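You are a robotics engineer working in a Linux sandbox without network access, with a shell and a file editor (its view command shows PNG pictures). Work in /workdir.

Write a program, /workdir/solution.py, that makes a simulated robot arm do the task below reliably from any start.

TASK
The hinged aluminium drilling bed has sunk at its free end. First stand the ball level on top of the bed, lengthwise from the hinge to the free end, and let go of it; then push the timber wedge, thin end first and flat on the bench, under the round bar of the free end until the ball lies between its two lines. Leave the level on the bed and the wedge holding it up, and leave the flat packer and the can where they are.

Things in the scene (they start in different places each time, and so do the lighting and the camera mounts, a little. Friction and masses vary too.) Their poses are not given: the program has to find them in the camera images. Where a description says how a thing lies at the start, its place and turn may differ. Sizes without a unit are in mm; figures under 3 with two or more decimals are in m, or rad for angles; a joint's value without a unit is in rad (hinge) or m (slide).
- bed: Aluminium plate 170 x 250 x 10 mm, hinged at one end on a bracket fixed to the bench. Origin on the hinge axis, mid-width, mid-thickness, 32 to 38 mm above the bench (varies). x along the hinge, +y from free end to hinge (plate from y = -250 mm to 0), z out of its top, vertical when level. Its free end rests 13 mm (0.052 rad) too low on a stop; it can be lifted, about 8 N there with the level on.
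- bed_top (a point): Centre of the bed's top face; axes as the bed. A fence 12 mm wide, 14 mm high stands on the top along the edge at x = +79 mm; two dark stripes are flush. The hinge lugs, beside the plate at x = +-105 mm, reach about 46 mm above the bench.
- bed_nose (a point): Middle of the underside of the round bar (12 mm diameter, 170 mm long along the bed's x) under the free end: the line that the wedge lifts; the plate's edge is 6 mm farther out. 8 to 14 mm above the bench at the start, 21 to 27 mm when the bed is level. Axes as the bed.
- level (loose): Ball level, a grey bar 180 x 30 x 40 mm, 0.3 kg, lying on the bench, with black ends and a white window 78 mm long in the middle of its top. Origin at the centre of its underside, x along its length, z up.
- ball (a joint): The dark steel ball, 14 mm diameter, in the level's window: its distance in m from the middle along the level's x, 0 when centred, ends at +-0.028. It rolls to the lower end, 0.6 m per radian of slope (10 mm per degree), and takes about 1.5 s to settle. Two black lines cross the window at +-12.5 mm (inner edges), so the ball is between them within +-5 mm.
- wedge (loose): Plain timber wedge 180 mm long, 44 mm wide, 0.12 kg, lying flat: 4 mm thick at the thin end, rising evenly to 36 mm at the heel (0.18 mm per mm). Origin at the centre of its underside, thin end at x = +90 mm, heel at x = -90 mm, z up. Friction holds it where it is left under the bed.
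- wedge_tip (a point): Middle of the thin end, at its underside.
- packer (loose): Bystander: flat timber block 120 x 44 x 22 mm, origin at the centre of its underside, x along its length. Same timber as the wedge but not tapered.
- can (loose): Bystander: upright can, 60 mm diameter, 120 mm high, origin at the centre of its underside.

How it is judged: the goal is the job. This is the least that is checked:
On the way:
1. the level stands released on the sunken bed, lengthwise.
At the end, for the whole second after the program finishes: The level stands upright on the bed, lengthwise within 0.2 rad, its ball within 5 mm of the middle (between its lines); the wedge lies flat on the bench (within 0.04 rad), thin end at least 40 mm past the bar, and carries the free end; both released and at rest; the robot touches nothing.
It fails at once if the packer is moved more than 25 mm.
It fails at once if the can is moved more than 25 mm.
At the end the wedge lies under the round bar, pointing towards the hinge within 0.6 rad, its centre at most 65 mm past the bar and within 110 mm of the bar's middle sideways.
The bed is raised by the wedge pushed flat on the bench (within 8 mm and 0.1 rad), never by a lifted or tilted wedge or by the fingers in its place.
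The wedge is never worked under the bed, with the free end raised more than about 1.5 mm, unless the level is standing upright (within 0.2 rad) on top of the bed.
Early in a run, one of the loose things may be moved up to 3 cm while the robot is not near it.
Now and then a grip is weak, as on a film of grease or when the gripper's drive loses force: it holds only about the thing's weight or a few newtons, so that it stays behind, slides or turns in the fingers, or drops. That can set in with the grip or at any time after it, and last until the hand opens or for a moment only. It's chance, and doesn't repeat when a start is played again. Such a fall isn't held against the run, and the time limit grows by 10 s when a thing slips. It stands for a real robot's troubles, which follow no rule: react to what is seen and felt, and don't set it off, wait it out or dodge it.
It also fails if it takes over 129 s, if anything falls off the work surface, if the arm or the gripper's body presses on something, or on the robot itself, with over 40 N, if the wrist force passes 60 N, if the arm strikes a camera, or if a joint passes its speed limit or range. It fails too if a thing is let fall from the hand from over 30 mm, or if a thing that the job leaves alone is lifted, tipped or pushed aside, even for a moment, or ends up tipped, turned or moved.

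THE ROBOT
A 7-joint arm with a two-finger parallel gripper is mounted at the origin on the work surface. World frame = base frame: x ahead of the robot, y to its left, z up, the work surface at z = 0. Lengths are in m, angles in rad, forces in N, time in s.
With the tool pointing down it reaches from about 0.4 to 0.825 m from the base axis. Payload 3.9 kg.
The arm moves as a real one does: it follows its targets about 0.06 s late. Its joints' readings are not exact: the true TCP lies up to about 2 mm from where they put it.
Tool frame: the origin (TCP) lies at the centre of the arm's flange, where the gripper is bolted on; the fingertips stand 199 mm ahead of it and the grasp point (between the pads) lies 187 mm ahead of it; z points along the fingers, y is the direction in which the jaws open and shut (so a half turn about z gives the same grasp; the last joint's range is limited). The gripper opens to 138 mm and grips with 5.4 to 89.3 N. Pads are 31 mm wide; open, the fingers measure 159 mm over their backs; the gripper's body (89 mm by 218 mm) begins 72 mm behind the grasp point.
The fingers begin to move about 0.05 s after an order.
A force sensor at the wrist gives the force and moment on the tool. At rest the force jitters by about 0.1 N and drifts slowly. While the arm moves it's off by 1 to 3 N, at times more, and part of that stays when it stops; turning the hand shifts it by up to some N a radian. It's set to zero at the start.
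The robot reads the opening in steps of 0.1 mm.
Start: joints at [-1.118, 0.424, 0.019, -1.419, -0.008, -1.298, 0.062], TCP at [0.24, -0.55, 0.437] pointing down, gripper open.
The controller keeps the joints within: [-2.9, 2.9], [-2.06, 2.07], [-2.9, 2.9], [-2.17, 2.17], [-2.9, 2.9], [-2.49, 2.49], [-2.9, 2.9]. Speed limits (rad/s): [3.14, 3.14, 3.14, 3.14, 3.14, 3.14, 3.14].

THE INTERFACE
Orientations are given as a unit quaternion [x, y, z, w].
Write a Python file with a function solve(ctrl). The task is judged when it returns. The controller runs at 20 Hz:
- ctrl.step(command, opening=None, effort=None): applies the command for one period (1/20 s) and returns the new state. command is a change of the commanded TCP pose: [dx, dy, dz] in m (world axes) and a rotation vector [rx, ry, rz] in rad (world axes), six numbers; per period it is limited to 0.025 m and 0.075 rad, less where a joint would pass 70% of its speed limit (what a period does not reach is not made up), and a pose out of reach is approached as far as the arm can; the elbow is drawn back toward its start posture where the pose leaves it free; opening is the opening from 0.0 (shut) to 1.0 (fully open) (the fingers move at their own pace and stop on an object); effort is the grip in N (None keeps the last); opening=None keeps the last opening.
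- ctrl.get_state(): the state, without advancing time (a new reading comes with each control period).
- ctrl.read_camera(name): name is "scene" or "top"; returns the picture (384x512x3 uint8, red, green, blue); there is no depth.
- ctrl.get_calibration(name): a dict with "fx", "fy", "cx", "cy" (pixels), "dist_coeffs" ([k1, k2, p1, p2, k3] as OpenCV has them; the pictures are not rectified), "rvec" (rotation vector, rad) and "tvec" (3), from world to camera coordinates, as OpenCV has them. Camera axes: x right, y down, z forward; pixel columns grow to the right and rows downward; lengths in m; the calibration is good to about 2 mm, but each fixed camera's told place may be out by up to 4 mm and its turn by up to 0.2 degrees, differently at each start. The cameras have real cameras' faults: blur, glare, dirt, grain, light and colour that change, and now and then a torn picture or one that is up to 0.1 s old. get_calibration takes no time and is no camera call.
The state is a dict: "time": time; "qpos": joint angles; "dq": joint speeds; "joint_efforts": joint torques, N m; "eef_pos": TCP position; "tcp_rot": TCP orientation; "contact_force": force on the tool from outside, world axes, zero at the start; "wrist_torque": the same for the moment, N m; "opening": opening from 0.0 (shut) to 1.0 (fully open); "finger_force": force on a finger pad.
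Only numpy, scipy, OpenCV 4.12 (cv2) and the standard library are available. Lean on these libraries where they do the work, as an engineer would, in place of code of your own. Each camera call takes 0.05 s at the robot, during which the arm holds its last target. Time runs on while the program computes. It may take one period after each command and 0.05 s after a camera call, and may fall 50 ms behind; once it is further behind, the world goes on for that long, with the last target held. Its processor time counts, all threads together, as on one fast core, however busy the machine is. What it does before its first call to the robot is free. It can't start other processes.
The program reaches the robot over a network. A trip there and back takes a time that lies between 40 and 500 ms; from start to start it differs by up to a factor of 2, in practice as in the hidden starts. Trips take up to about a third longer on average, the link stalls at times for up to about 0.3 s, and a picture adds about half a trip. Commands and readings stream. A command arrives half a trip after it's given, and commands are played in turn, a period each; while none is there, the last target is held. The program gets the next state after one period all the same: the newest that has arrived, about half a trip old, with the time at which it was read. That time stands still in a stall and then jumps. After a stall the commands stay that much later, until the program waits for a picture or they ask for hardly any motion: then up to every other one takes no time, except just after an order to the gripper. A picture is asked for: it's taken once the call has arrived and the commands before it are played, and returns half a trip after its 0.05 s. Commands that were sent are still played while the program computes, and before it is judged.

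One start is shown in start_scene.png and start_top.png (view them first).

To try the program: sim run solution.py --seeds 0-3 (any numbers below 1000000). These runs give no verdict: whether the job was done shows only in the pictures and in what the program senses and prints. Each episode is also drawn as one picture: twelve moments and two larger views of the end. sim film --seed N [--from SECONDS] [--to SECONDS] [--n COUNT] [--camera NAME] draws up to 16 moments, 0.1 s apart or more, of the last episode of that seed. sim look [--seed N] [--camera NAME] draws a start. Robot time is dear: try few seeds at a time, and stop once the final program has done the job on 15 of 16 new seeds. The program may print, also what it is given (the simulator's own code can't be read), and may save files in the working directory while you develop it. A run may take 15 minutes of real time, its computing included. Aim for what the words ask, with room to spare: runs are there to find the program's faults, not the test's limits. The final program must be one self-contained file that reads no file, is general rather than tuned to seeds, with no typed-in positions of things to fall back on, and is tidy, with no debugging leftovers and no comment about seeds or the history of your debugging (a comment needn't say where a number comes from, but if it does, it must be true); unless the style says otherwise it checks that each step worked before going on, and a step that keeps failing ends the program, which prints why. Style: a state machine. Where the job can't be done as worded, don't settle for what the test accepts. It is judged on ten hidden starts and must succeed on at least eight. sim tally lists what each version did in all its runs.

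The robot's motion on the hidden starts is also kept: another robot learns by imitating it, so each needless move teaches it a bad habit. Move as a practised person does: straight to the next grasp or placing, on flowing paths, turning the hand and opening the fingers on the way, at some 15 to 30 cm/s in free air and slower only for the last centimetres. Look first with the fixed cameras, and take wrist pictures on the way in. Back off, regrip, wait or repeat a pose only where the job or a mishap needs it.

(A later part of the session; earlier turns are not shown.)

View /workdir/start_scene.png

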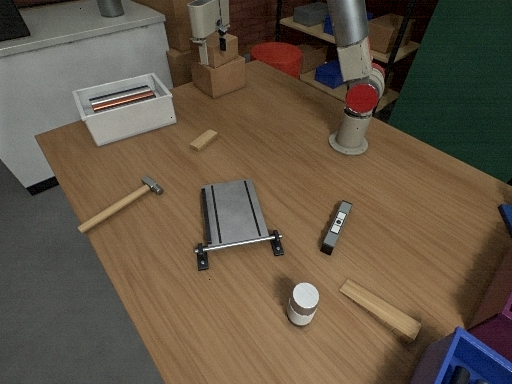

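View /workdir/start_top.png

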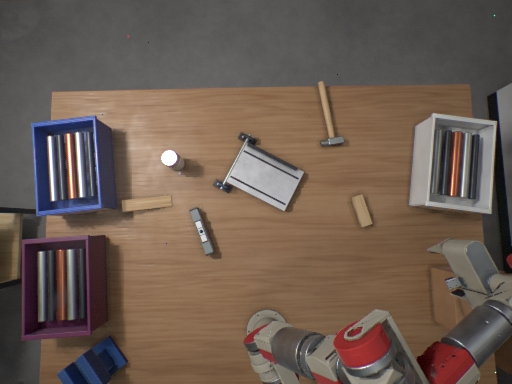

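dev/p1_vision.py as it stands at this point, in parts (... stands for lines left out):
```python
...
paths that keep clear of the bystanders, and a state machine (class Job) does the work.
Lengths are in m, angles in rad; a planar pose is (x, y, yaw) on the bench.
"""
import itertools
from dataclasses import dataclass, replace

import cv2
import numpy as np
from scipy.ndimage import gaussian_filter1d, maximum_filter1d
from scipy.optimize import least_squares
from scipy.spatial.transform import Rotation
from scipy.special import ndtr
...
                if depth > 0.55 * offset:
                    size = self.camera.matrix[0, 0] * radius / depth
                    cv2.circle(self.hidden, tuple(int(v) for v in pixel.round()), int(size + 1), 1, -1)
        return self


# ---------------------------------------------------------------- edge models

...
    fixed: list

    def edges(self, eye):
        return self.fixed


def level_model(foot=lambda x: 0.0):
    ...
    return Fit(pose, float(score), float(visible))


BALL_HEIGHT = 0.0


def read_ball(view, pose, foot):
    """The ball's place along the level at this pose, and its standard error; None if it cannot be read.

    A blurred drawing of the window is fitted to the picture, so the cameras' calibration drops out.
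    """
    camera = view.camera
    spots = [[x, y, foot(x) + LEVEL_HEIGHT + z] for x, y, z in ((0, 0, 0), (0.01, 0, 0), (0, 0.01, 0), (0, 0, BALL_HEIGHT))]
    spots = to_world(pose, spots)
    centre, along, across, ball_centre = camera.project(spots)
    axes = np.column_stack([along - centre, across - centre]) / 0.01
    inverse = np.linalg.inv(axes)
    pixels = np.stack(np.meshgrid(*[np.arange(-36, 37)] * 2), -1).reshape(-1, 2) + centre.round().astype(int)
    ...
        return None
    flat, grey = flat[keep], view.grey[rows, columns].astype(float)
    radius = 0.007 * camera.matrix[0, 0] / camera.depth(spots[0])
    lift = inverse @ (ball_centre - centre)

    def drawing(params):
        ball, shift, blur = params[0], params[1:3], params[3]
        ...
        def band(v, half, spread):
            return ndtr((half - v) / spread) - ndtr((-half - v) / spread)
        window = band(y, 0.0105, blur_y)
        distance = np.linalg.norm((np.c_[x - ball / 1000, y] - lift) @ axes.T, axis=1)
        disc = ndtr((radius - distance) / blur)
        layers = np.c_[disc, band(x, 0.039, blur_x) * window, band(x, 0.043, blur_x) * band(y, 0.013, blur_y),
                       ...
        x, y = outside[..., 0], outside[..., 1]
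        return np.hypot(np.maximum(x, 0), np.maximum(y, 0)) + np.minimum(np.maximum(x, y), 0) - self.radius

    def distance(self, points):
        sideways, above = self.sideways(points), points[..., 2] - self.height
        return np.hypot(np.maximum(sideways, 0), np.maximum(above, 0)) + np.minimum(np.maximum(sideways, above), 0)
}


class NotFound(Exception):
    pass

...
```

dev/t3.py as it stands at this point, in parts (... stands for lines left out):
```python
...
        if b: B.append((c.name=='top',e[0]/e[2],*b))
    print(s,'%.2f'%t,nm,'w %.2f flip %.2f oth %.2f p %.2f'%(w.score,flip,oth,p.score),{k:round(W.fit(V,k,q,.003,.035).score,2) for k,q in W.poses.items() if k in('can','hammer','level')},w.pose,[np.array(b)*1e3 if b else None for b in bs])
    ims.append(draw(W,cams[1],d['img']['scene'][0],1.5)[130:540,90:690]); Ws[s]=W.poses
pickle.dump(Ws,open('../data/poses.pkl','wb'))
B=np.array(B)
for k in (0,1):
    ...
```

```bash
cd /workdir/dev; python3 - <<'E'
s=open('p1_vision.py').read()
s=s.replace("BALL_HEIGHT = 0.0\n\n\n","")
s=s.replace('''    spots = [[x, y, foot(x) + LEVEL_HEIGHT + z] for x, y, z in ((0, 0, 0), (0.01, 0, 0), (0, 0.01, 0), (0, 0, BALL_HEIGHT))]
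    spots = to_world(pose, spots)
    centre, along, across, ball_centre = camera.project(spots)
''','''    spots = to_world(pose, [[x, y, foot(x) + LEVEL_HEIGHT] for x, y in ((0, 0), (0.01, 0), (0, 0.01))])
    centre, along, across = camera.project(spots)
''')
s=s.replace("    lift = inverse @ (ball_centre - centre)\n","").replace("(np.c_[x - ball / 1000, y] - lift) @ axes.T","np.c_[x - ball / 1000, y] @ axes.T")
s=s.replace("from scipy.ndimage import gaussian_filter1d, maximum_filter1d\n","").replace("import itertools\n","import itertools\nfrom collections import Counter\n")
s=s.replace('''1, -1)
        return self
''','''1, -1)

    def hide_solid(self, corners):
        hull = cv2.convexHull(self.camera.project(corners).round().astype(np.int32))
        cv2.fillConvexPoly(self.hidden, hull, 1)

    def copy(self):
        twin = copy.copy(self)
        twin.hidden = self.hidden.copy()
        return twin
''').replace("import itertools\n","import copy\nimport itertools\n")
s=s.replace('''    def distance(self, points):''','''    def corners(self):
        extent = np.array([-1, 1, -1, 1]) * (np.repeat([self.length, self.width], 2) / 2 + self.radius)
        return to_world(self.pose, np.r_[rectangle(*extent, lambda x: 0), rectangle(*extent, lambda x: self.height)])

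    def distance(self, points):''')
a=s.index('class NotFound')
s=s[:a]+'''class Mishap(Exception):
    """A step did not work out; the job looks again and carries on from what it finds."""


class World:
    """The planar poses of the things, as the cameras last saw them."""
    GOOD_SCORE, SURE_SCORE = 0.50, 0.62

    def __init__(self):
        self.poses = {}
        self.aligned = False

    def boxes(self, *kinds):
        boxes = []
        for kind in kinds:
            for x, y, *size in SHAPES[kind] if kind in self.poses else []:
                boxes.append(Box(compose(self.poses[kind], x, y), *size))
                if kind == "level" and self.on_bed(self.poses[kind]):
                    boxes[-1].height += BED_TOP_AT_HINGE
        return boxes

    def obstacles(self, *but):
        sides = [Box(np.array([0.5, side * (FREE_HALF_WIDTH + 0.2), 0]), 2, 0.4, STORAGE_HEIGHT) for side in (-1, 1)]
        return self.boxes(*(kind for kind in SHAPES if kind not in but)) + sides

    def in_bed_frame(self, pose):
        return np.r_[to_local(self.poses["bed"], pose[:2]), wrap(pose[2] - self.poses["bed"][2])]

    def on_bed(self, pose):
        return bool(np.all(np.abs(self.in_bed_frame(pose)[:2]) < [BED_LENGTH / 2, BED_WIDTH / 2]))

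    def level_foot(self, pose, sag=BED_SAG):
        """Height of the level's underside along its length."""
        if not self.on_bed(pose):
            return lambda x: 0.0
        return lambda x: bed_top(self.in_bed_frame(compose(pose, x))[0], sag)

    def level_in_place(self):
        x, y, yaw = self.in_bed_frame(self.poses["level"])
        return -0.03 < x < 0.027 and abs(y) < 0.045 and abs(np.sin(yaw)) < 0.1

    def wedge_depth(self, pose):
        """How far the thin end has passed the bar, along the wedge's more advanced side."""
        x, _, yaw = self.in_bed_frame(compose(pose, WEDGE_LENGTH / 2))
        return (x - BAR_X) / np.cos(yaw) + WEDGE_WIDTH / 2 * abs(np.tan(yaw))

    def wedge_lined_up(self):
        pose = self.poses["wedge"]
        x, y, yaw = self.in_bed_frame(pose)
        return (abs(yaw) < 0.52 and abs(y + (BAR_X - x) * np.tan(yaw)) < 0.07
                and -0.035 < self.wedge_depth(pose) < 0.165)

    def fit(self, views, kind, pose, reach=0.012, turn=0.1, sag=BED_SAG):
        model = level_model(self.level_foot(pose, sag)) if kind == "level" else MODELS[kind]
        return fit_model(views, model, pose, reach, 0 if kind == "can" else turn)

    def best(self, views, kind, poses):
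        fit = max((self.fit(views, kind, pose) for pose in poses), key=lambda f: f.score, default=None)
        if fit is None or fit.score < self.GOOD_SCORE:
            raise Mishap(f"the {kind} is not to be seen")
        return fit.pose

    def clear_of(self, *kinds):
        boxes = self.boxes(*kinds)
        return lambda pose: all(box.sideways(pose[:2]) > 0.012 for box in boxes)

    def align(self, top, scene):
        """Bring the cameras to agree on the bed and the level, sharing their difference between them."""
        on_top = np.array([self.poses[kind][:2] for kind in ("bed", "level")])
        fits = [self.fit([scene], kind, self.poses[kind], 0.018, 0.035) for kind in ("bed", "level")]
        weights = [max(fit.score - 0.45, 0.01) for fit in fits]
        place = np.r_[np.average(on_top, 0, weights), 0.035]
        difference = np.r_[np.average([fit.pose[:2] for fit in fits] - on_top, 0, weights), 0]
        top.camera.correct(place, place + 0.4 * difference)
        scene.camera.correct(place + difference, place + 0.4 * difference)
        for kind in ("bed", "level"):
            self.poses[kind] = self.fit([top, scene], kind, self.poses[kind] + 0.4 * difference, 0.003, 0.035).pose
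        self.aligned = True

    def survey(self, views):
        """Search the whole bench for everything. The bed is fixed, so it is looked for only once."""
        top, scene = views
        search = Survey(top, Survey.CUES)
        if not self.aligned:
            self.poses["bed"] = self.best([top], "bed", [compose(pose, yaw=yaw) for yaw in (0, np.pi)
                                                         for pose in search.candidates("bed", 1, 0.033)])
        levels = search.candidates("level", 3, LEVEL_HEIGHT, self.clear_of("bed"))
        if self.aligned:
            levels += search.candidates("level", 3, LEVEL_HEIGHT + bed_top(0), self.on_bed) + [self.poses["level"]]
        self.poses["level"] = self.best(views if self.aligned else [top], "level", levels)
        if not self.aligned:
            self.align(top, scene)
        self.poses["can"] = self.best(views, "can", search.candidates("can", 3, 0.06, self.clear_of("bed", "level")))
        with suppress(Mishap):  # The hammer is no part of the job, only an obstacle if it is there.
            self.poses["hammer"] = self.best(
                views, "hammer", search.candidates("hammer", 2, accept=self.clear_of("bed", "level", "can")))
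        if not ("wedge" in self.poses and self.wedge_lined_up() and self.track(views, "wedge", 0.06)):
            self.find_timber(views, search)

    def find_timber(self, views, search):
        """Tell the wedge from the packer, and its thin end from its heel."""
        free = self.clear_of("can", "hammer", "level", "bed")
        wedges, packers = [], []
        for view in views:
            search = search or Survey(view, ("wedge", "packer"))
            wedges += [self.fit(views, "wedge", compose(pose, yaw=yaw))
                       for pose in search.candidates("wedge", 3, 0.02, free) for yaw in (0, np.pi)]
            packers += [self.fit(views, "packer", pose) for pose in search.candidates("packer", 3, 0.02, free)]
            pairs = [(w, p) for w in wedges for p in packers if np.hypot(*(w.pose - p.pose)[:2]) > 0.06]
            pair = max(pairs, key=lambda fits: fits[0].score + fits[1].score, default=())
            score = min((fit.score for fit in pair), default=0)
            if score > self.SURE_SCORE:
                break
            search = None
        if score < self.GOOD_SCORE - 0.03:
            raise Mishap("the wedge and the packer are not both to be seen")
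        self.poses.update(wedge=pair[0].pose, packer=pair[1].pose)

    def unobstructed(self, views, kind):
        """The views with those things masked that can stand in front of this one."""
        views = [view.copy() for view in views]
        screens = [] if kind == "can" else self.boxes("can")
        if kind == "wedge" and self.wedge_lined_up():
            screens += [replace(self.boxes("bed")[0], height=BED_TOP_AT_HINGE)] + self.boxes("level")
        for view, box in itertools.product(views, screens):
            distances = [np.hypot(*(view.camera.position - pose)[:2]) for pose in (box.pose, self.poses[kind])]
            if kind == "wedge" or distances[0] < distances[1]:
                view.hide_solid(box.corners())
        return views

    def track(self, views, kind, reach=0.036, turn=0.25):
        """Look for a thing near its last place and follow it if it has moved. False if it is not seen well."""
        views = self.unobstructed(views, kind)
        still = self.fit(views, kind, self.poses[kind], 0.003, 0.035)
        moved = self.fit(views, kind, self.poses[kind], reach, turn)
        has_moved = moved.score > still.score + 0.04 and moved.visible > 0.8 * still.visible
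        fit = moved if has_moved else still
        debug('track', kind, len(views), still, moved, self.poses[kind])
        if fit.visible < 0.5 / len(views) ** 1.5 or fit.score < (self.SURE_SCORE if has_moved else self.GOOD_SCORE):
            return False
        if has_moved or len(views) > 1:
            self.poses[kind] = fit.pose
        return True

    def ball(self, views, sag):
        """The ball's place, positive towards the hinge; None if no view shows it."""
        readings = []
        for view in views:
            pose = self.fit([view], "level", self.poses["level"], 0.006, 0.07, sag).pose
            if np.cos(self.in_bed_frame(pose)[2]) < 0:
                pose = compose(pose, yaw=np.pi)
            readings.append(read_ball(view, pose, self.level_foot(pose, sag)))
        debug('ball', readings)
        readings = np.array([reading for reading in readings if reading and reading[1] < 0.003])
        return float(np.average(readings[:, 0], weights=readings[:, 1] ** -2)) if len(readings) else None
'''
s=s.replace("from dataclasses import","from contextlib import suppress\nfrom dataclasses import")
open('p1_vision.py','w').write(s)
E
cat > p2_plan.py <<'E'


# ---------------------------------------------------------------- planning
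# A hand pose is (x, y, z, yaw, pitch) of the grasp point. The hand's frame has z up along the
# fingers and y across the jaws; a positive pitch leans the wrist towards +x.

GRASP_TO_FLANGE, GRASP_TO_WRIST, GRASP_TO_TIPS = 0.187, 0.331, 0.012
MAX_GAP, PAD_WIDTH, FINGER_THICKNESS = 0.138, 0.031, 0.0105
SHOULDER = np.array([0, 0, 0.234])
WRIST_REACH = (0.425, 0.86)
YAW_RANGE = 2.6
PERIOD = 0.05
SPEED, TURN_SPEED, VERTICAL_SPEED = 0.30, 1.3, 0.22
ACCELERATION = 0.7


def hand_rotation(poses):
    return Rotation.from_euler("ZY", np.asarray(poses)[..., 3:5])


def hand_to_world(poses, points):
    """Points (m, 3) fixed to the hand, at each of the poses (n, 5): (n, m, 3)."""
    poses = np.atleast_2d(poses)
    return points @ hand_rotation(poses).as_matrix().transpose(0, 2, 1) + poses[:, None, :3]


def lattice(xs, ys, zs):
    return np.array(list(itertools.product(xs, ys, zs)), float)


def hand_points(gap):
    """The lower surfaces of the fingers, the gripper's body and the bracket on its -x side."""
    sides = [sign * (gap / 2 + t) for sign in (-1, 1) for t in (0, FINGER_THICKNESS)]
    return np.r_[lattice((-PAD_WIDTH / 2, PAD_WIDTH / 2), sides, (-GRASP_TO_TIPS, 0.02)),
                 lattice((-0.031, 0.031), np.linspace(-0.109, 0.109, 9), (0.070, 0.115)),
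                 lattice((0,), np.linspace(-0.109, 0.109, 5), (0.070,)),
                 lattice((-0.063,), (-0.017, 0.017), (0.070, 0.11))]


def underside(length, width):
    return lattice(np.linspace(-length / 2, length / 2, 9), (-width / 2, width / 2), (0,))


def clearance(points, boxes):
    return np.min([box.distance(points).min(-1) for box in boxes], 0)


def crowding(clear):
    """The cost of a clearance, in the planner's unit of about one second."""
    return 100 * np.maximum(0.016 - clear, 0) + 1500 * np.maximum(0.007 - clear, 0)


def within_turn(poses):
    """The poses with the yaw that is nearest to the middle of the last joint's range."""
    poses = np.array(poses, float)
    azimuth = np.arctan2(poses[..., 1], poses[..., 0])
    poses[..., 3] = azimuth + wrap(poses[..., 3] - azimuth)
    return poses


def strain(poses):
    """The cost of hand poses that are out of the arm's comfortable range."""
    poses = np.atleast_2d(poses)
    reach = np.linalg.norm(hand_to_world(poses, np.array([[0, 0, GRASP_TO_WRIST]]))[:, 0] - SHOULDER, axis=1)
    turn = np.abs(poses[:, 3] - np.arctan2(poses[:, 1], poses[:, 0]))
    return (300 * np.maximum(np.maximum(WRIST_REACH[0] - reach, reach - WRIST_REACH[1]), 0)
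            + 100 * np.maximum(turn - YAW_RANGE, 0))


@dataclass
class Grip:
    """Where the hand holds a thing, in the thing's frame."""
    x: float
    z: float
    flip: float
    pitch: float
    gap: float

    def hand_pose(self, pose, floor=0.0, slope=0.0):
        """The hand's pose when the thing lies at pose, on a floor that rises by slope along the thing's x."""
        return within_turn([*to_world(pose, [self.x - slope * self.z, 0]), floor + self.z + slope * self.x,
                            pose[2] + self.flip, self.pitch - slope * np.cos(self.flip)])

    def in_hand(self, points):
        return Rotation.from_euler("ZY", [self.flip, self.pitch]).inv().apply(points - [self.x, 0, self.z])


def grips(places, tip_height, width):
    """Every way of taking a bar across its width that is worth a look, with what it costs by itself."""
    options = []
    for (x, cost), flip, pitch, slack in itertools.product(places, (0, np.pi), np.arange(-4, 5) * 0.15, (0.04, 0.024)):
        z = tip_height + GRASP_TO_TIPS * np.cos(pitch) + PAD_WIDTH / 2 * abs(np.sin(pitch))
        options.append((Grip(x, z, flip, pitch, width + slack), cost + 3 * abs(pitch) + 25 * (0.04 - slack)))
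    return [option[0] for option in options], np.array([option[1] for option in options])


def hand_clearance(poses, gaps, boxes):
    clear = np.zeros(len(poses))
    for gap in set(gaps):
        chosen = np.array(gaps) == gap
        clear[chosen] = clearance(hand_to_world(poses[chosen], hand_points(gap)), boxes)
    return clear


def choose_grip(options, costs, picks, places, start, boxes):
    """Index of the best grip, given the hand's pose at picking and at placing for each."""
    clear = hand_clearance(picks, [grip.gap for grip in options], boxes)
    turning = (0.5 * np.abs(picks[:, 3] - start[3]) + np.abs(places[:, 3] - picks[:, 3])) / TURN_SPEED
    index = int(np.argmin(costs + crowding(clear) + strain(picks) + strain(places) + 0.5 * turning))
    debug('grip', options[index], 'clear', clear[index], strain(picks[index]), strain(places[index]))
    if clear[index] < 0:
        raise Mishap("there is no room for the hand")
    return index


def plan_level(world, start):
    """The grip on the level, the hand's poses at picking and placing, and the level's pose on the bed."""
    pose = world.poses["level"]
    foot = world.level_foot(pose)
    options, costs = grips([(x, 30 * abs(x)) for x in np.arange(-4, 5) * 0.015], 0.009, LEVEL_WIDTH)
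    picks = np.array([grip.hand_pose(pose, foot(0), foot(1) - foot(0)) for grip in options] * 2)
    goals = [compose(world.poses["bed"], 0.006, 0, yaw) for yaw in (0, np.pi)]
    places = np.array([grip.hand_pose(goal, bed_top(0.006), slope)
                       for goal, slope in zip(goals, (BED_SAG, -BED_SAG)) for grip in options])
    options, boxes = options * 2, world.obstacles("level")
    costs = np.tile(costs, 2) + crowding(clearance(hand_to_world(places, hand_points(0.07)), world.obstacles("level", "bed")))
    index = choose_grip(options, costs, picks, places, start, boxes)
    return options[index], picks[index], places[index], goals[2 * index // len(options)]


def slid(world, pose, depth):
    """The wedge's pose after sliding along its own axis to the given depth."""
    return compose(pose, depth - world.wedge_depth(pose))


HEEL_GRIP_X = -0.074
ENTRY_DEPTH = -0.018


def plan_entry(world, final_depth):
    """Where to set the wedge down: square to the bar's middle, unless something lies in its run-up."""
    grip = Grip(HEEL_GRIP_X, 0.018, 0, 0, WEDGE_WIDTH)
    points = np.r_[hand_points(WEDGE_WIDTH + 0.012), grip.in_hand(underside(WEDGE_LENGTH, WEDGE_WIDTH))]
    boxes = world.obstacles("wedge", "bed", "level")
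    lines = lattice((BAR_X,), np.arange(-6, 7) * 0.01, np.arange(-5, 6) * 0.09)
    entries = np.array([slid(world, compose(world.poses["bed"], *line), ENTRY_DEPTH) for line in lines])
    hands = np.array([grip.hand_pose(entry) for entry in entries])
    forward = np.c_[heading(entries[:, 2]), np.zeros((len(entries), 3))]
    runs = [hands + forward * run for run in np.linspace(0, final_depth - ENTRY_DEPTH, 5)]
    clear = np.min([clearance(hand_to_world(run, points), boxes) for run in runs], 0)
    index = np.argmin(crowding(clear) + strain(runs[-1]) + 8 * np.abs(lines[:, 1]) + 2 * np.abs(lines[:, 2]))
    debug('entry', lines[index], clear[index])
    if clear[index] < 0:
        raise Mishap("there is no room for the wedge in front of the bed")
    return entries[index]


def plan_wedge(world, start, entry, final_depth, must_push):
    """The grip on the wedge, the hand's pose for it, and whether the wedge can be driven home in that grip."""
    places = [(x, 10 * (x - HEEL_GRIP_X)) for x in (HEEL_GRIP_X, -0.06, -0.045, -0.025, -0.005, 0.015)]
    options, costs = grips(places, 0.006, WEDGE_WIDTH)
    home = slid(world, entry, final_depth)
    picks, entries, homes = (np.array([grip.hand_pose(pose) for grip in options])
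                             for pose in (world.poses["wedge"], entry, home))
    points = hand_points(WEDGE_WIDTH + 0.012)
    at_home = clearance(hand_to_world(homes, points), world.boxes("bed", "level"))
    at_entry = clearance(hand_to_world(entries, points), world.obstacles("wedge"))
    pushing = crowding(at_home + 0.004) + strain(homes)
    regrip = np.inf if must_push else 6
    costs = costs + crowding(at_entry) + np.minimum(pushing, regrip)
    index = choose_grip(options, costs, picks, entries, start, world.obstacles("wedge"))
    debug('home', at_home[index], at_entry[index])
    return options[index], picks[index], pushing[index] < regrip


def ease(share):
    """0 to 1 with a smooth start and stop; the peak rate is 1.5."""
    share = np.clip(share, 0, 1)
    return share * share * (3 - 2 * share)


def duration(distance, speed):
    return max(1.5 * abs(distance) / speed, np.sqrt(6 * abs(distance) / ACCELERATION / 1.5), PERIOD)


def progress(length, turn):
    """Share of the way done at each period: speed up, cruise, slow down."""
    cruise = max(length / SPEED, abs(turn) / TURN_SPEED, 1e-3)
    ramp = min(0.6, np.sqrt(cruise * 0.6))
    total = max(cruise, ramp) + ramp
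    times = np.arange(int(total / PERIOD) + 2) * PERIOD
    done = np.cumsum(ease(times / ramp) * ease((total - times) / ramp))
    return done / done[-1] if done[-1] > 0 else np.ones(1)


def route(start, goal, share, bulge, lead):
    """A sweep about the base, bowed outwards by bulge; the hand turns early or late by lead."""
    share = np.asarray(share)
    (r0, a0), (r1, a1) = ((np.hypot(p[0], p[1]), np.arctan2(p[1], p[0])) for p in (start, goal))
    hump = 4 * share * (1 - share)
    poses = start + (goal - start) * (share + lead * hump)[:, None]
    poses[:, :2] = (r0 + (r1 - r0) * share + bulge * hump)[:, None] * heading(a0 + (a1 - a0) * share)
    return poses


def safe_heights(poses, points, boxes, lift):
    """How high the hand has to be at each of the poses; at the two ends it may rise and sink on the spot."""
    level = poses * [1, 1, 0, 1, 1]
    swept = hand_to_world(level, points)
    away = [np.linalg.norm(swept - swept[end], axis=2).max(1) for end in (0, -1)]
    margin = np.minimum(0.006 + 0.3 * np.minimum(*away), 0.025)
    heights = np.max([np.where(box.sideways(swept) < margin[:, None], box.height + 0.018 - swept[..., 2], 0).max(1)
                      for box in boxes], 0)
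    for end, distance in zip((0, -1), away):
        floor = poses[end, 2] + np.minimum(lift, 1.5 * distance)
        heights = np.maximum(heights, np.where(distance < 0.05, floor, min(poses[[0, -1], 2]) + lift) * (lift > 0))
    return np.where(np.minimum(*away) < 0.0015, 0, heights)


def climb(needed, low, high):
    """Periods of head start, and the smooth rise from low to high that stays above the needed heights."""
    quickest = duration(high - low, VERTICAL_SPEED)
    slowest = min(2.5 * quickest, 0.8 * len(needed) * PERIOD)
    trials = [(0, time) for time in np.linspace(slowest, quickest, 5) if time > quickest]
    for delay, time in trials + [(delay, quickest) for delay in range(int(quickest / PERIOD) + 2)]:
        rise = low + (high - low) * ease(np.arange(400) * PERIOD / time)
        if np.all(rise[delay:delay + len(needed)] >= needed - 1e-6):
            break
    return delay, rise, int(time / PERIOD) + 1


def plan_path(start, goal, points, boxes, load=None, spared=()):
    """Hand poses, one a period: an arc that rises no higher than it must.

    A load is carried just off the floor and, if there is a way round, not over the spared boxes.
    """
    lift = 0 if load is None else 0.022
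    body = points if load is None else np.r_[points, load]
    span = np.hypot(*(goal - start)[:2])

    def cost(shape):
        poses = route(start, goal, np.linspace(0, 1, 22), *shape)
        heights = safe_heights(poses, body, boxes, lift)
        poses[1:-1, 2] = np.maximum(poses[1:-1, 2], heights.max())
        length = np.linalg.norm(np.diff(poses[:, :2], axis=0), axis=1).sum()
        total = length / SPEED + 2 * abs(shape[0]) + 3 * abs(shape[1]) + strain(poses).max()
        total += (8 if load is None else 25) * max(heights.max() - max(start[2], goal[2]), 0)
        for box in spared:
            total += 40 * np.clip(0.015 - box.sideways(hand_to_world(poses[2:-2], load)).min(), 0, 0.03)
        return total
    bulges = np.array([0, -0.05, -0.1, -0.16, 0.06]) * min(1, span / 0.3) if span > 0.05 else [0]
    shape = min(itertools.product(bulges, (0,) if load is None else (0, -0.2, 0.2)), key=cost)

    outline_ = route(start, goal, np.linspace(0, 1, 30), *shape)
    steps = np.abs(np.diff(outline_, axis=0))
    effort = np.hypot(np.hypot(steps[:, 0], steps[:, 1]), SPEED / TURN_SPEED * np.hypot(steps[:, 3], steps[:, 4])) + 1e-9
    done = np.r_[0, np.cumsum(effort)]
    poses = route(start, goal, np.interp(progress(done[-1], 0), done / done[-1], np.linspace(0, 1, 30)), *shape)
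    needed = safe_heights(poses, body, boxes, lift)
    top = max(needed.max(), start[2], goal[2])
    before, rise, rising = climb(needed, start[2], top)
    after, fall, falling = climb(needed[::-1], goal[2], top)
    after += max(0, max(rising, falling) - (before + len(poses) + after))
    poses = np.r_[np.repeat(poses[:1], before, 0), poses, np.repeat(poses[-1:], after, 0)]
    poses[:, 2] = rise[:len(poses)] + fall[:len(poses)][::-1] - top
    debug('path', shape, 'top', top, 'n', len(poses), before, after)
    return poses


def straight(start, goal, speed):
    count = int(duration(np.linalg.norm((goal - start) * [1, 1, 1, 0.2, 0.2]), speed) / PERIOD) + 1
    return start + (goal - start) * ease(np.arange(1, count + 1) / count)[:, None]
E
cat > p3_job.py <<'E'


# ---------------------------------------------------------------- the arm

class Arm:
    """Streams hand poses to the controller and keeps track of what has been commanded."""
    # The controller's first target; the arm hangs a little below it until it moves.
    FIRST_TARGET = np.array([0.24, -0.55, 0.437])
    # Joint axes, and the offset from each joint to the next in its own frame.
    AXES = np.array([[0, 0, 1], [0, 1, 0], [0, 0, 1], [0, -1, 0], [0, 0, 1], [0, -1, 0]])
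    LINKS = np.array([[0, 0.066, 0.234], [0, 0, 0.502], [0, -0.057, 0], [0, 0, 0.406], [0, -0.041, 0], [0, 0, 0.144]])
    BUMP = 14.0

    def __init__(self, ctrl):
        self.ctrl = ctrl
        self.state = ctrl.get_state()
        self.pose = np.r_[self.FIRST_TARGET - [0, 0, GRASP_TO_FLANGE], within_turn(self.measured())[3], 0]
        self.gap, self.effort = MAX_GAP, 20.0
        self.held_width = None
        self.grip_faded = False
        self.readings = []

    def measured(self):
        rotation = Rotation.from_quat(self.state["tcp_rot"]) * Rotation.from_euler("x", np.pi)
        return np.r_[self.state["eef_pos"] - rotation.apply([0, 0, GRASP_TO_FLANGE]), rotation.as_euler("ZYX")[:2]]

    @property
    def force(self):
        return np.asarray(self.state["contact_force"])

    @property
    def width(self):
        return self.state["opening"] * MAX_GAP

    def capsules(self):
        """The arm and the hand as capsules (start, end, radius), for masking them in the pictures."""
        rotation, joints = Rotation.identity(), [np.zeros(3)]
        for axis, link, angle in zip(self.AXES, self.LINKS, self.state["qpos"]):
            rotation = rotation * Rotation.from_rotvec(axis * angle)
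            joints.append(joints[-1] + rotation.apply(link))
        arm = list(zip(joints[1:-1], joints[2:], (0.07, 0.08, 0.05, 0.06, 0.035)))
        bars = [([0, -0.085, z], [0, 0.085, z], 0.034) for z in (0.095, 0.125, 0.155)]
        bars += [([-0.045, 0, 0.085], [-0.04, 0, 0.1], 0.022)]
        bars += [([0, y, 0], [0, y, 0.07], 0.016) for y in np.array([-1, 1]) * (self.width + FINGER_THICKNESS) / 2]
        return arm + [(*hand_to_world(self.measured(), np.array(bar[:2]))[0], bar[2]) for bar in bars]

    def step(self, pose=None):
        pose = self.pose if pose is None else np.array(pose)
        flanges = hand_to_world([self.pose, pose], np.array([[0, 0, GRASP_TO_FLANGE]]))[:, 0]
        turn = (hand_rotation(pose) * hand_rotation(self.pose).inv()).as_rotvec()
        self.state = self.ctrl.step(np.r_[flanges[1] - flanges[0], turn], opening=self.gap / MAX_GAP, effort=self.effort)
        self.pose = pose
        self.readings.append((self.measured()[2], self.force[2]))
        trace(self)
        if self.held_width and self.state["finger_force"] < 0.4 * self.effort:
            self.grip_faded = True

    def wait(self, seconds):
        for _ in range(round(seconds / PERIOD)):
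            self.step()

    def lost_load(self):
        return self.held_width is not None and self.width < self.held_width - 0.008

    def follow(self, path, limit=BUMP):
        """Play a path. If the load is lost, brake; if the hand meets something, back away from it."""
        rest = self.force
        for index, pose in enumerate(path):
            self.step(pose)
            if self.lost_load():
                for ahead in (1, 2, 3, 3.6, 4, 4.2):
                    self.step([np.interp(index + ahead, np.arange(len(path)), column) for column in path.T])
                raise Mishap("the load slipped out of the fingers")
            if np.linalg.norm(self.force - rest) > limit:
                met = int(np.argmin(np.linalg.norm(path[:index + 1, :3] - self.measured()[:3], axis=1)))
                for pose in path[0 if self.held_width else max(met - 6, 0):index][::-1]:
                    self.step(pose)
                raise Mishap("the hand met something on its way")

    def close(self, width, effort):
        """Close on a thing of the given width and make sure that it is held."""
        self.gap, self.effort = 0.0, effort
        for _ in range(36):
            self.step()
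            if self.state["finger_force"] > 0.7 * effort and self.width < width + 0.004:
                break
        debug('closed', self.width, self.state['finger_force'])
        if abs(self.width - width) > 0.005 or self.state["finger_force"] < 0.4 * effort:
            raise Mishap("the fingers have no firm hold")
        self.held_width, self.grip_faded = width, False

    def release(self, gap):
        self.gap, self.held_width = gap, None
        self.wait(0.25)

    def touch_down(self, expected):
        """Lower the load until it is felt to rest. Returns the vertical force from before the contact."""
        for _ in range(90):
            height, force = self.readings[-1]
            free = np.median([f for z, f in self.readings[-45:] if z > height + 0.0012][-10:] or [force])
            if min(f for _, f in self.readings[-2:]) > free + 3.0 and height < expected + 0.012:
                resting = height + (force - free - 3.0) / 20000
                debug('touch', (resting - expected) * 1e3, (self.pose[2] - resting) * 1e3, force, free)
                self.step(np.r_[self.pose[:2], (self.pose[2] + resting) / 2, self.pose[3:]])
                self.step(np.r_[self.pose[:2], resting - 0.0003, self.pose[3:]])
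                return free
            if self.lost_load():
                raise Mishap("the load slipped out of the fingers")
            if self.pose[2] < expected - 0.012:
                break
            self.step(self.pose - [0, 0, 0.005 * PERIOD, 0, 0])
        raise Mishap("the load does not come to rest where it should")

    def synchronise(self):
        """At rest after a picture: adopt the measured pose if the controller could not follow the commands."""
        self.state = self.ctrl.get_state()
        error = self.measured() - self.pose
        error[3] = wrap(error[3])
        debug('sync', error * 1e3, self.state['qpos'])
        if self.readings and not self.held_width and (np.linalg.norm(error[:3]) > 0.009 or abs(error[3]) > 0.04):
            self.pose = self.pose + error


# ---------------------------------------------------------------- the job

class Job:
    """A state machine: each state is a method that does one step, checks it and returns the next state."""
    TRIES = 4
    TIME_LIMIT = 120.0
    HOVER = np.array([0, 0, 0.085, 0, 0])
    LEVEL_EFFORT, WEDGE_EFFORT = 20.0, 22.0
    BALL_AIM, BALL_ACCEPT = 0.0018, 0.0035
    SETTLE = 1.2

    def __init__(self, ctrl):
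        self.ctrl = ctrl
        self.cameras = {name: Camera(name, ctrl.get_calibration(name)) for name in ("top", "scene")}
        self.arm = Arm(ctrl)
        self.lookout = self.arm.pose.copy()
        self.world = World()
        self.bed_offset = 0.0
        self.grip = self.goal = self.place = None
        self.can_push = False
        self.free_force = 0.0
        self.missing = None

    def run(self):
        state, failures = self.survey, Counter()
        while state:
            if self.arm.state["time"] > self.TIME_LIMIT:
                print(f"Giving up: out of time before {state.__name__}.")
                return
            debug('STATE', state.__name__)
            try:
                state = state()
            except Mishap as mishap:
                failures[state.__name__] += 1
                if failures[state.__name__] == self.TRIES:
                    print(f"Giving up: {state.__name__} keeps failing: {mishap}.")
                    return
                print(f"{state.__name__}: {mishap}; looking again.")
                state = self.survey if state in (self.survey, self.recover) else self.recover

    # -- helpers

    def view(self, name):
        picture = self.ctrl.read_camera(name)
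        self.arm.synchronise()
        view = View(self.cameras[name], picture)
        view.hide(self.arm.capsules())
        snap(self, name, picture, view)
        return view

    def confirm(self, *kinds, both=False):
        """Make sure of where these things are, with the second camera if the first leaves a doubt."""
        views = [self.view("scene")] + [self.view("top") for _ in range(both)]
        for kind in kinds:
            before = self.world.poses[kind]
            seen = self.world.track(views, kind)
            if len(views) == 1 and not (seen and self.world.poses[kind] is before):
                views.append(self.view("top"))
                seen = self.world.track(views, kind)
            if not seen:
                raise Mishap(f"the {kind} is not where it was")
        for kind in ("can", "packer"):
            self.world.track(views, kind, turn=0.07)
        return views

    def travel(self, goal, gap=None):
        """Move the empty hand, setting the fingers on the way."""
        points = hand_points(max(self.arm.gap, gap or 0))
        path = plan_path(self.arm.pose, goal, points, self.world.obstacles())
        half = len(path) // 2
        self.arm.follow(path[:half])
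        self.arm.gap = gap or self.arm.gap
        self.arm.follow(path[half:])

    def take(self, pick, width, effort):
        if abs(self.arm.gap - self.grip.gap) > 1e-6:
            self.arm.gap = self.grip.gap
        self.arm.follow(plan_path(self.arm.pose, pick, hand_points(self.grip.gap), self.world.obstacles()))
        self.arm.close(width, effort)

    def carry(self, kind, place, length, width, above):
        """Carry the held thing to its place and set it down. Returns the force on the hand before that."""
        spared = self.world.boxes(*{"level", "wedge", "packer", "can", "hammer"} - {kind})
        path = plan_path(self.arm.pose, place + [0, 0, above, 0, 0], hand_points(width), self.world.obstacles(kind),
                         self.grip.in_hand(underside(length, width)), spared)
        self.arm.follow(path)
        self.world.poses[kind] = self.goal
        return self.arm.touch_down(place[2])

    def level_depth(self):
        """The wedge's depth at which the bed should be level, by the bed's height as it was felt."""
        bar_height = BED_TOP_AT_HINGE + self.bed_offset - 0.016
        return (bar_height - WEDGE_TIP) / WEDGE_SLOPE

    def read_ball(self, sag):
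        views = []
        for name in ("scene", "top", "scene", "top"):
            views.append(self.view(name))
            ball = self.world.ball(views[-1:], sag)
            if ball is not None:
                return ball
        raise Mishap("the ball is not to be seen")

    def slide_wedge(self, distance, speed):
        """Slide the held wedge along its axis, pressing it lightly on the bench."""
        arm = self.arm
        direction = np.r_[heading(self.world.poses["wedge"][2]), 0, 0, 0]
        height = arm.pose[2]
        rest = arm.force
        for pose in straight(arm.pose, arm.pose + distance * direction, speed):
            pressing = arm.force[2] - self.free_force
            pose[2] = np.clip(arm.pose[2] + 1e-5 * np.clip(pressing - 3.5, -6, 6), height - 0.003, height + 0.003)
            self.world.poses["wedge"] = compose(self.world.poses["wedge"], (pose - arm.pose) @ direction)
            arm.step(pose)
            if arm.lost_load():
                raise Mishap("the wedge slipped out of the fingers")
            if np.linalg.norm(arm.force[:2]) > 32:
                arm.step(np.r_[arm.measured()[:2], arm.pose[2:]])
                raise Mishap("the wedge is blocked")

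    def room_ahead(self):
        """How far the hand can push on before it comes too near the bed or the level."""
        runs = np.arange(0, 0.2, 0.001)
        poses = self.arm.pose + runs[:, None] * np.r_[heading(self.world.poses["wedge"][2]), 0, 0, 0]
        clear = clearance(hand_to_world(poses, hand_points(WEDGE_WIDTH)), self.world.boxes("bed", "level"))
        return runs[np.argmax(np.r_[clear[1:], 0] < 0.004)]

    def withdraw(self):
        """Let go and lift the hand clear, back from the wedge's heel."""
        self.arm.release(self.grip.gap)
        back = np.r_[-0.04 * heading(self.world.poses["wedge"][2]), 0, 0, 0]
        self.travel(self.arm.pose + self.HOVER + back)

    # -- states

    def survey(self):
        """Find everything from the pose where the arm hides nothing."""
        if np.linalg.norm(self.arm.pose - self.lookout) > 0.03:
            self.travel(self.lookout)
        self.world.survey([self.view("top"), self.view("scene")])
        debug('poses', self.world.poses)
        return self.take_wedge if self.world.level_in_place() else self.take_level

    def take_level(self):
        self.grip, pick, _, _ = plan_level(self.world, self.arm.pose)
        self.travel(pick + self.HOVER, self.grip.gap)
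        self.confirm("level")
        self.grip, pick, self.place, self.goal = plan_level(self.world, self.arm.pose)
        self.take(pick, LEVEL_WIDTH, self.LEVEL_EFFORT)
        return self.stand_level

    def stand_level(self):
        self.carry("level", self.place, LEVEL_LENGTH, LEVEL_WIDTH, 0.005)
        self.bed_offset = float(np.clip(self.arm.pose[2] - self.place[2], -0.003, 0.003))
        self.arm.release(LEVEL_WIDTH + 0.04)
        return self.take_wedge

    def take_wedge(self):
        """Go to the wedge; from above it, check that the level stands on the bed."""
        def plan():
            lined_up, depth = self.world.wedge_lined_up(), self.level_depth() + 0.008
            self.goal = self.world.poses["wedge"] if lined_up else plan_entry(self.world, depth)
            self.grip, pick, self.can_push = plan_wedge(self.world, self.arm.pose, self.goal, depth, lined_up)
            return pick
        self.travel(plan() + self.HOVER, self.grip.gap)
        self.confirm("level", "wedge")
        if not self.world.level_in_place():
            raise Mishap("the level does not stand lengthwise on the bed")
        self.take(plan(), WEDGE_WIDTH, self.WEDGE_EFFORT)
        if not self.world.wedge_lined_up():
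            return self.set_wedge
        self.free_force = self.arm.force[2] - 1.5
        return self.push_wedge

    def set_wedge(self):
        self.free_force = self.carry("wedge", self.grip.hand_pose(self.goal), WEDGE_LENGTH, WEDGE_WIDTH, 0.003)
        if self.can_push and not self.arm.grip_faded:
            return self.push_wedge
        self.arm.release(self.grip.gap)
        return self.take_wedge

    def push_wedge(self):
        """Push to just short of level, then on by what the ball still has to roll."""
        distance = max(self.level_depth() - 0.008 - self.world.wedge_depth(self.world.poses["wedge"]), 0)
        expected = None
        for _ in range(6):
            distance = min(distance, self.room_ahead())
            self.slide_wedge(distance, 0.09 if distance > 0.05 else 0.04)
            self.arm.wait(self.SETTLE)
            ball = self.read_ball(0.01)
            debug('pushed', distance, 'ball', ball, 'expected', expected, self.arm.force, self.free_force)
            if abs(ball) < self.BALL_AIM:
                return self.finish
            distance = -ball / BALL_PER_PUSH
            if distance - self.room_ahead() > self.BALL_AIM / BALL_PER_PUSH or self.arm.grip_faded:
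                break
            if expected is not None and abs(ball) > 0.7 * expected:
                break
            expected = abs(ball)
        raise Mishap("the wedge does not follow the hand")

    def finish(self):
        self.withdraw()
        self.arm.wait(0.3)
        ball = self.read_ball(0)
        if abs(ball) > self.BALL_ACCEPT:
            raise Mishap(f"the ball is {ball * 1000:.1f} mm off after letting go")
        print(f"Done: the ball is {ball * 1000:+.1f} mm from the middle.")
        return None

    def recover(self):
        """Free the hand, and find the level and the wedge again near where they were."""
        arm = self.arm
        arm.release(max(self.grip.gap, arm.width + 0.02) if self.grip else arm.gap)
        self.travel(np.r_[arm.pose[:2], max(arm.pose[2], 0.12), arm.pose[3:]])
        self.confirm("level", "wedge", both=True)
        return self.take_wedge if self.world.level_in_place() else self.take_level


def solve(ctrl):
    Job(ctrl).run()
E
cat > p4_debug.py <<'E'


import pickle, time
np.set_printoptions(precision=4, suppress=True, linewidth=220)
LOG = {'steps': [], 'pics': [], 'text': []}
JOB = []
def debug(*a):
    line = ('%.2f ' % JOB[0].arm.state['time'] if JOB else '') + ' '.join('%.4f' % x if isinstance(x, float) else str(x) for x in a)
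    LOG['text'].append(line)
    if not JOB and VERBOSE: print(line)
VERBOSE = True
def trace(arm): LOG['steps'].append((arm.pose.copy(), arm.measured(), arm.state, len(LOG['text'])))
def snap(job, name, picture, view): LOG['pics'].append((name, picture, view.hidden.copy(), job.arm.state, dict(job.world.poses), view.camera.matrix.copy()))
def solve(ctrl):
    job = Job(ctrl); JOB.append(job); LOG['cal'] = {n: ctrl.get_calibration(n) for n in ('top', 'scene')}
    try:
        job.run()
    finally:
        name = 'data/run_%d.pkl' % time.time_ns()
        pickle.dump(LOG, open(name, 'wb')); print(name)
E
cat > build.sh <<'E'
cd /workdir/dev
cat p1_vision.py p2_plan.py p3_job.py p4_debug.py > devsol.py
cat p1_vision.py p2_plan.py p3_job.py | grep -vE '^\s*(debug|trace|snap)\(' > ../solution.py
E
sh build.sh
cat > t5.py <<'E'
from common import *
from devsol import *
import sys
Ws={}
for s in range(32):
    d=load(s); cams=[Camera(n,d['cal'][n]) for n in('top','scene')]
    W=World(); W.survey([View(c,d['img'][c.name][0]) for c in cams]); Ws[s]=W.poses
pickle.dump(Ws,open('../data/poses.pkl','wb'))
E
python3 t5.py
cat > t6.py <<'E'
from common import *
from devsol import *
Ws=pickle.load(open('../data/poses.pkl','rb'))
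for s in Ws:
    W=World(); W.poses=dict(Ws[s]); print('---',s)
    cur=np.array([.24,-.55,.25,-1.16,0]); t=time.process_time()
    try:
        g,pick,place,goal=plan_level(W,cur); t1=time.process_time()-t
        plan_path(pick,place+[0,0,.005,0,0],hand_points(.03),W.obstacles('level'),g.in_hand(underside(.18,.03)),W.boxes('wedge','packer','can','hammer'))
        t2=time.process_time()-t
        W.poses['level']=goal
        e=plan_entry(W,.121); g,pick,cp=plan_wedge(W,place,e,.121,False);t3=time.process_time()-t
        plan_path(pick,g.hand_pose(e)+[0,0,.003,0,0],hand_points(.044),W.obstacles('wedge'),g.in_hand(underside(.18,.044)),W.boxes('level','packer','can','hammer'))
        print('canpush',cp,np.array([t1,t2,t3,time.process_time()-t]).round(2))
    except Mishap as m: print('MISHAP',m)
E
python3 t6.py | sed 's/np.float64//g; s/\(\.[0-9][0-9][0-9]\)[0-9]*/\1/g'
```

```text
--- 0
grip Grip(x=(0.0), z=(0.020), flip=3.141, pitch=(0.0), gap=0.07) clear 0.045 [0.] [0.]
path ((0.0), 0) top 0.088 n 47 4 4
entry [-0.119 -0.01   0.36 ] 0.018
grip Grip(x=-0.074, z=(0.018), flip=0, pitch=(0.0), gap=0.083) clear 0.026 [0.] [0.]
home 0.013 0.018
path ((-0.16), 0) top 0.156 n 76 10 4
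canpush True [0.16 0.25 0.41 0.49]
--- 1
grip Grip(x=(0.0), z=(0.020), flip=0, pitch=(0.0), gap=0.07) clear 0.068 [0.] [0.]
path ((0.0), 0) top 0.088 n 42 4 4
entry [-0.119  0.05   0.   ] 0.015
grip Grip(x=-0.074, z=(0.018), flip=0, pitch=(0.0), gap=0.083) clear 0.078 [0.] [0.]
home 0.021 0.032
path ((0.0), 0) top 0.043 n 34 3 2
canpush True [0.14 0.24 0.39 0.47]
--- 2
grip Grip(x=(0.015), z=(0.020), flip=3.141, pitch=(0.0), gap=0.07) clear 0.016 [0.] [0.]
path ((0.0), 0) top 0.090 n 46 8 3
entry [-0.119  0.01   0.   ] 0.019
grip Grip(x=-0.074, z=(0.018), flip=0, pitch=(0.0), gap=0.083) clear 0.094 [0.] [0.]
home 0.021 0.019
path ((-0.1), -0.2) top 0.156 n 77 10 3
canpush True [0.15 0.25 0.4  0.48]
--- 3
grip Grip(x=(0.0), z=(0.020), flip=0, pitch=(0.0), gap=0.07) clear 0.077 [0.] [0.]
path ((0.0), 0) top 0.088 n 49 8 4
entry [-0.119  0.     0.   ] 0.094
grip Grip(x=0.015, z=(0.022), flip=0, pitch=(0.3), gap=0.083) clear 0.014 [0.] [0.]
home -0.038 0.051
path ((-0.16), 0) top 0.127 n 71 3 5
canpush False [0.14 0.23 0.38 0.46]
--- 4
grip Grip(x=(0.0), z=(0.020), flip=0, pitch=(0.0), gap=0.07) clear 0.068 [0.] [0.]
path ((0.0), 0) top 0.089 n 42 2 4
entry [-0.119  0.     0.   ] 0.060
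grip Grip(x=-0.074, z=(0.020), flip=0, pitch=(0.15), gap=0.083) clear 0.165 [0.] [0.]
home 0.018 0.061
path ((0.0), 0) top 0.045 n 41 3 2
canpush True [0.18 0.27 0.43 0.52]
--- 5
grip Grip(x=(0.0), z=(0.020), flip=3.141, pitch=(0.0), gap=0.07) clear 0.016 [0.] [0.]
path ((0.0), 0) top 0.087 n 46 2 4
entry [-0.119  0.     0.   ] 0.118
grip Grip(x=-0.074, z=(0.018), flip=3.141, pitch=(0.0), gap=0.083) clear 0.041 [0.] [0.]
home 0.015 0.118
path ((0.0), 0) top 0.043 n 43 4 2
canpush True [0.17 0.27 0.42 0.51]
--- 6
grip Grip(x=(0.0), z=(0.020), flip=3.141, pitch=(0.0), gap=0.07) clear 0.054 [0.] [0.]
path ((0.0), 0) top 0.087 n 47 4 4
entry [-0.119  0.     0.   ] 0.065
grip Grip(x=-0.074, z=(0.024), flip=3.141, pitch=(-0.6), gap=0.083) clear 0.011 [0.] [0.]
home 0.002 0.059
path ((0.0), 0) top 0.049 n 42 4 2
canpush True [0.17 0.28 0.45 0.55]
--- 7
grip Grip(x=(0.0), z=(0.020), flip=0, pitch=(0.0), gap=0.07) clear 0.088 [0.] [0.]
path ((0.0), 0) top 0.087 n 42 2 3
entry [-0.119  0.     0.   ] 0.043
grip Grip(x=-0.06, z=(0.020), flip=3.141, pitch=(-0.15), gap=0.083) clear 0.016 [0.] [0.]
home 0.002 0.059
path ((0.0), 0) top 0.045 n 41 4 2
canpush True [0.19 0.3  0.47 0.57]
--- 8
grip Grip(x=(0.0), z=(0.020), flip=3.141, pitch=(0.0), gap=0.07) clear 0.048 [0.] [0.]
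path ((0.0), 0) top 0.087 n 39 2 4
entry [-0.119  0.     0.   ] 0.058
grip Grip(x=-0.074, z=(0.018), flip=0, pitch=(0.0), gap=0.083) clear 0.075 [0.] [0.]
home 0.021 0.058
path ((-0.05), 0) top 0.043 n 59 4 2
canpush True [0.17 0.26 0.43 0.53]
--- 9
grip Grip(x=(0.0), z=(0.020), flip=3.141, pitch=(0.0), gap=0.07) clear 0.118 [0.] [0.]
path ((0.0), 0) top 0.088 n 50 2 4
entry [-0.119  0.     0.   ] 0.032
grip Grip(x=-0.074, z=(0.018), flip=0, pitch=(0.0), gap=0.083) clear 0.056 [0.] [0.]
home 0.021 0.032
path ((-0.16), 0) top 0.123 n 72 3 6
canpush True [0.15 0.25 0.41 0.51]
--- 10
grip Grip(x=(-0.03), z=(0.023), flip=3.141, pitch=(0.15), gap=0.07) clear 0.016 [0.] [0.]
path ((0.0), 0) top 0.090 n 40 3 3
entry [-0.119  0.     0.   ] 0.060
grip Grip(x=-0.074, z=(0.018), flip=0, pitch=(0.0), gap=0.083) clear 0.073 [0.] [0.]
home 0.021 0.060
path ((-0.16), 0) top 0.123 n 66 2 5
canpush True [0.17 0.28 0.45 0.53]
--- 11
grip Grip(x=(0.0), z=(0.020), flip=0, pitch=(0.0), gap=0.07) clear 0.047 [0.] [0.]
path ((0.0), 0) top 0.087 n 35 3 4
entry [-0.119  0.     0.   ] 0.088
grip Grip(x=0.015, z=(0.018), flip=3.141, pitch=(0.0), gap=0.083) clear 0.018 [0.] [0.]
home -0.038 0.050
path ((-0.16), 0) top 0.086 n 79 3 4
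canpush False [0.16 0.27 0.45 0.55]
--- 12
grip Grip(x=(0.0), z=(0.020), flip=3.141, pitch=(0.0), gap=0.07) clear 0.041 [0.] [0.]
path ((0.0), 0) top 0.088 n 37 3 4
entry [-0.119  0.     0.   ] 0.103
grip Grip(x=-0.074, z=(0.018), flip=0, pitch=(0.0), gap=0.083) clear 0.020 [0.] [0.]
home 0.021 0.103
path ((-0.16), 0) top 0.123 n 68 2 5
canpush True [0.17 0.26 0.4  0.48]
--- 13
grip Grip(x=(0.0), z=(0.020), flip=0, pitch=(0.0), gap=0.07) clear 0.035 [0.] [0.]
path ((0.0), 0) top 0.089 n 42 3 4
entry [-0.119  0.     0.   ] 0.065
grip Grip(x=-0.074, z=(0.018), flip=0, pitch=(0.0), gap=0.083) clear 0.062 [0.] [0.]
home 0.021 0.081
path ((-0.16), 0) top 0.123 n 63 2 5
canpush True [0.15 0.24 0.39 0.48]
--- 14
grip Grip(x=(-0.06), z=(0.020), flip=3.141, pitch=(0.0), gap=0.07) clear 0.012 [0.] [0.]
path ((-0.05), 0) top 0.089 n 42 3 3
entry [-0.119 -0.05   0.   ] 0.019
grip Grip(x=-0.074, z=(0.018), flip=3.141, pitch=(0.0), gap=0.083) clear 0.023 [0.] [0.]
home 0.021 0.019
path ((-0.05), 0) top 0.123 n 64 2 6
canpush True [0.14 0.23 0.38 0.47]
--- 15
grip Grip(x=(0.0), z=(0.020), flip=3.141, pitch=(0.0), gap=0.07) clear 0.081 [0.] [0.]
path ((0.0), 0) top 0.087 n 45 3 4
entry [-0.119  0.     0.   ] 0.072
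grip Grip(x=0.015, z=(0.018), flip=0, pitch=(0.0), gap=0.083) clear 0.027 [0.] [0.]
home -0.038 0.071
path ((-0.16), 0) top 0.123 n 72 3 4
canpush False [0.15 0.25 0.41 0.5 ]
--- 16
grip Grip(x=(0.0), z=(0.020), flip=3.141, pitch=(0.0), gap=0.07) clear 0.037 [0.] [0.]
path ((0.0), 0) top 0.090 n 42 3 3
entry [-0.119  0.     0.   ] 0.038
grip Grip(x=-0.074, z=(0.018), flip=3.141, pitch=(0.0), gap=0.083) clear 0.023 [0.] [0.]
home 0.015 0.039
path ((-0.16), 0) top 0.156 n 83 9 4
canpush True [0.17 0.28 0.43 0.53]
--- 17
grip Grip(x=(0.0), z=(0.020), flip=0, pitch=(0.0), gap=0.07) clear 0.051 [0.] [0.]
path ((0.0), 0) top 0.089 n 47 2 3
entry [-0.119  0.     0.   ] 0.019
grip Grip(x=-0.074, z=(0.018), flip=0, pitch=(0.0), gap=0.083) clear 0.079 [0.] [0.]
home 0.021 0.040
path ((-0.16), 0) top 0.123 n 71 2 6
canpush True [0.16 0.26 0.42 0.51]
--- 18
grip Grip(x=(0.0), z=(0.020), flip=3.141, pitch=(0.0), gap=0.07) clear 0.060 [0.] [0.]
path ((0.0), 0) top 0.090 n 51 2 3
entry [-0.119  0.     0.   ] 0.118
grip Grip(x=-0.074, z=(0.018), flip=0, pitch=(0.0), gap=0.083) clear 0.097 [0.] [0.]
home 0.021 0.151
path (0, 0) top 0.080 n 40 2 3
canpush True [0.15 0.25 0.39 0.41]
--- 19
grip Grip(x=(0.0), z=(0.020), flip=3.141, pitch=(0.0), gap=0.07) clear 0.053 [0.] [0.]
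path ((0.0), 0) top 0.088 n 49 2 4
entry [-0.119  0.     0.   ] 0.061
grip Grip(x=-0.074, z=(0.018), flip=0, pitch=(0.0), gap=0.083) clear 0.055 [0.] [0.]
home 0.021 0.115
path (0, 0) top 0.080 n 44 2 5
canpush True [0.16 0.25 0.41 0.43]
--- 20
grip Grip(x=(0.0), z=(0.020), flip=3.141, pitch=(0.0), gap=0.07) clear 0.023 [0.] [0.]
path ((0.0), 0) top 0.089 n 38 4 4
entry [-0.119  0.     0.   ] 0.018
grip Grip(x=0.015, z=(0.024), flip=0, pitch=(0.6), gap=0.083) clear -0.002 [0.] [0.]
MISHAP there is no room for the hand
--- 21
grip Grip(x=(0.0), z=(0.020), flip=3.141, pitch=(0.0), gap=0.07) clear 0.041 [0.] [0.]
path ((0.0), 0) top 0.088 n 35 3 4
entry [-0.119  0.     0.   ] 0.052
grip Grip(x=-0.074, z=(0.018), flip=0, pitch=(0.0), gap=0.083) clear 0.122 [0.] [0.]
home 0.021 0.054
path ((-0.1), 0) top 0.123 n 75 3 6
canpush True [0.18 0.29 0.48 0.58]
--- 22
grip Grip(x=(0.0), z=(0.020), flip=3.141, pitch=(0.0), gap=0.07) clear 0.067 [0.] [0.]
path ((0.0), 0) top 0.088 n 42 3 4
entry [-0.119  0.     0.   ] -0.008
MISHAP there is no room for the wedge in front of the bed
--- 23
grip Grip(x=(0.0), z=(0.020), flip=3.141, pitch=(0.0), gap=0.07) clear 0.043 [0.] [0.]
path ((0.0), 0) top 0.087 n 35 3 4
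entry [-0.119  0.     0.   ] 0.109
grip Grip(x=-0.074, z=(0.018), flip=3.141, pitch=(0.0), gap=0.083) clear 0.029 [0.] [0.]
home 0.015 0.109
path ((0.0), 0) top 0.043 n 51 4 1
canpush True [0.18 0.28 0.44 0.53]
--- 24
grip Grip(x=(0.0), z=(0.020), flip=3.141, pitch=(0.0), gap=0.07) clear 0.061 [0.] [0.]
path ((0.0), 0) top 0.087 n 44 2 4
entry [-0.119  0.     0.   ] 0.056
grip Grip(x=-0.074, z=(0.018), flip=3.141, pitch=(0.0), gap=0.083) clear 0.009 [0.] [0.]
home 0.015 0.058
path ((0.0), 0) top 0.043 n 37 4 2
canpush True [0.15 0.24 0.41 0.51]
--- 25
grip Grip(x=(0.0), z=(0.020), flip=3.141, pitch=(0.0), gap=0.07) clear 0.040 [0.] [0.]
path ((0.0), 0) top 0.091 n 42 3 3
entry [-0.119  0.05  -0.45 ] 0.018
grip Grip(x=-0.005, z=(0.018), flip=3.141, pitch=(0.0), gap=0.083) clear 0.027 [0.] [0.]
home -0.023 0.018
path ((-0.1), 0) top 0.123 n 94 3 4
canpush False [0.19 0.29 0.44 0.55]
--- 26
grip Grip(x=(0.0), z=(0.020), flip=0, pitch=(0.0), gap=0.07) clear 0.047 [0.] [0.]
path ((0.0), 0) top 0.087 n 38 4 4
entry [-0.119  0.02   0.   ] 0.021
grip Grip(x=-0.074, z=(0.022), flip=0, pitch=(0.3), gap=0.083) clear 0.014 [0.] [0.]
home 0.016 0.022
path ((-0.16), 0) top 0.084 n 68 3 7
canpush True [0.15 0.23 0.39 0.48]
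--- 27
grip Grip(x=(0.0), z=(0.020), flip=0, pitch=(0.0), gap=0.07) clear 0.095 [0.] [0.]
path ((0.0), 0) top 0.089 n 46 3 4
entry [-0.119  0.     0.   ] 0.056
grip Grip(x=-0.074, z=(0.018), flip=3.141, pitch=(0.0), gap=0.083) clear 0.072 [0.] [0.]
home 0.015 0.084
path ((0.0), 0.2) top 0.043 n 61 3 2
canpush True [0.17 0.25 0.42 0.51]
--- 28
grip Grip(x=(0.0), z=(0.020), flip=0, pitch=(0.0), gap=0.07) clear 0.061 [0.] [0.]
path ((0.0), 0) top 0.088 n 40 3 4
entry [-0.119  0.     0.   ] 0.092
grip Grip(x=-0.074, z=(0.022), flip=0, pitch=(0.3), gap=0.083) clear 0.013 [0.] [0.]
home 0.016 0.108
path ((-0.16), 0) top 0.144 n 77 7 4
canpush True [0.14 0.24 0.39 0.47]
--- 29
grip Grip(x=(0.0), z=(0.020), flip=0, pitch=(0.0), gap=0.07) clear 0.062 [0.] [0.]
path ((0.0), 0) top 0.088 n 39 4 4
entry [-0.119  0.     0.   ] 0.058
grip Grip(x=-0.074, z=(0.018), flip=3.141, pitch=(0.0), gap=0.083) clear 0.026 [0.] [0.]
home 0.015 0.073
path ((0.0), 0) top 0.080 n 46 2 3
canpush True [0.16 0.23 0.38 0.46]
--- 30
grip Grip(x=(0.0), z=(0.020), flip=0, pitch=(0.0), gap=0.07) clear 0.067 [0.] [0.]
path ((0.0), 0) top 0.088 n 48 5 4
entry [-0.119  0.     0.   ] 0.058
grip Grip(x=-0.074, z=(0.018), flip=3.141, pitch=(0.0), gap=0.083) clear 0.063 [0.] [0.]
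home 0.015 0.071
path ((-0.16), -0.2) top 0.080 n 85 3 6
canpush True [0.16 0.25 0.4  0.49]
--- 31
grip Grip(x=(0.0), z=(0.020), flip=0, pitch=(0.0), gap=0.07) clear 0.067 [0.] [0.]
path ((0.0), 0) top 0.088 n 43 4 4
entry [-0.119 -0.02   0.   ] 0.016
grip Grip(x=-0.074, z=(0.018), flip=3.141, pitch=(0.0), gap=0.083) clear 0.046 [0.] [0.]
home 0.015 0.017
path ((-0.16), 0) top 0.123 n 85 3 7
canpush True [0.16 0.27 0.43 0.52]
```

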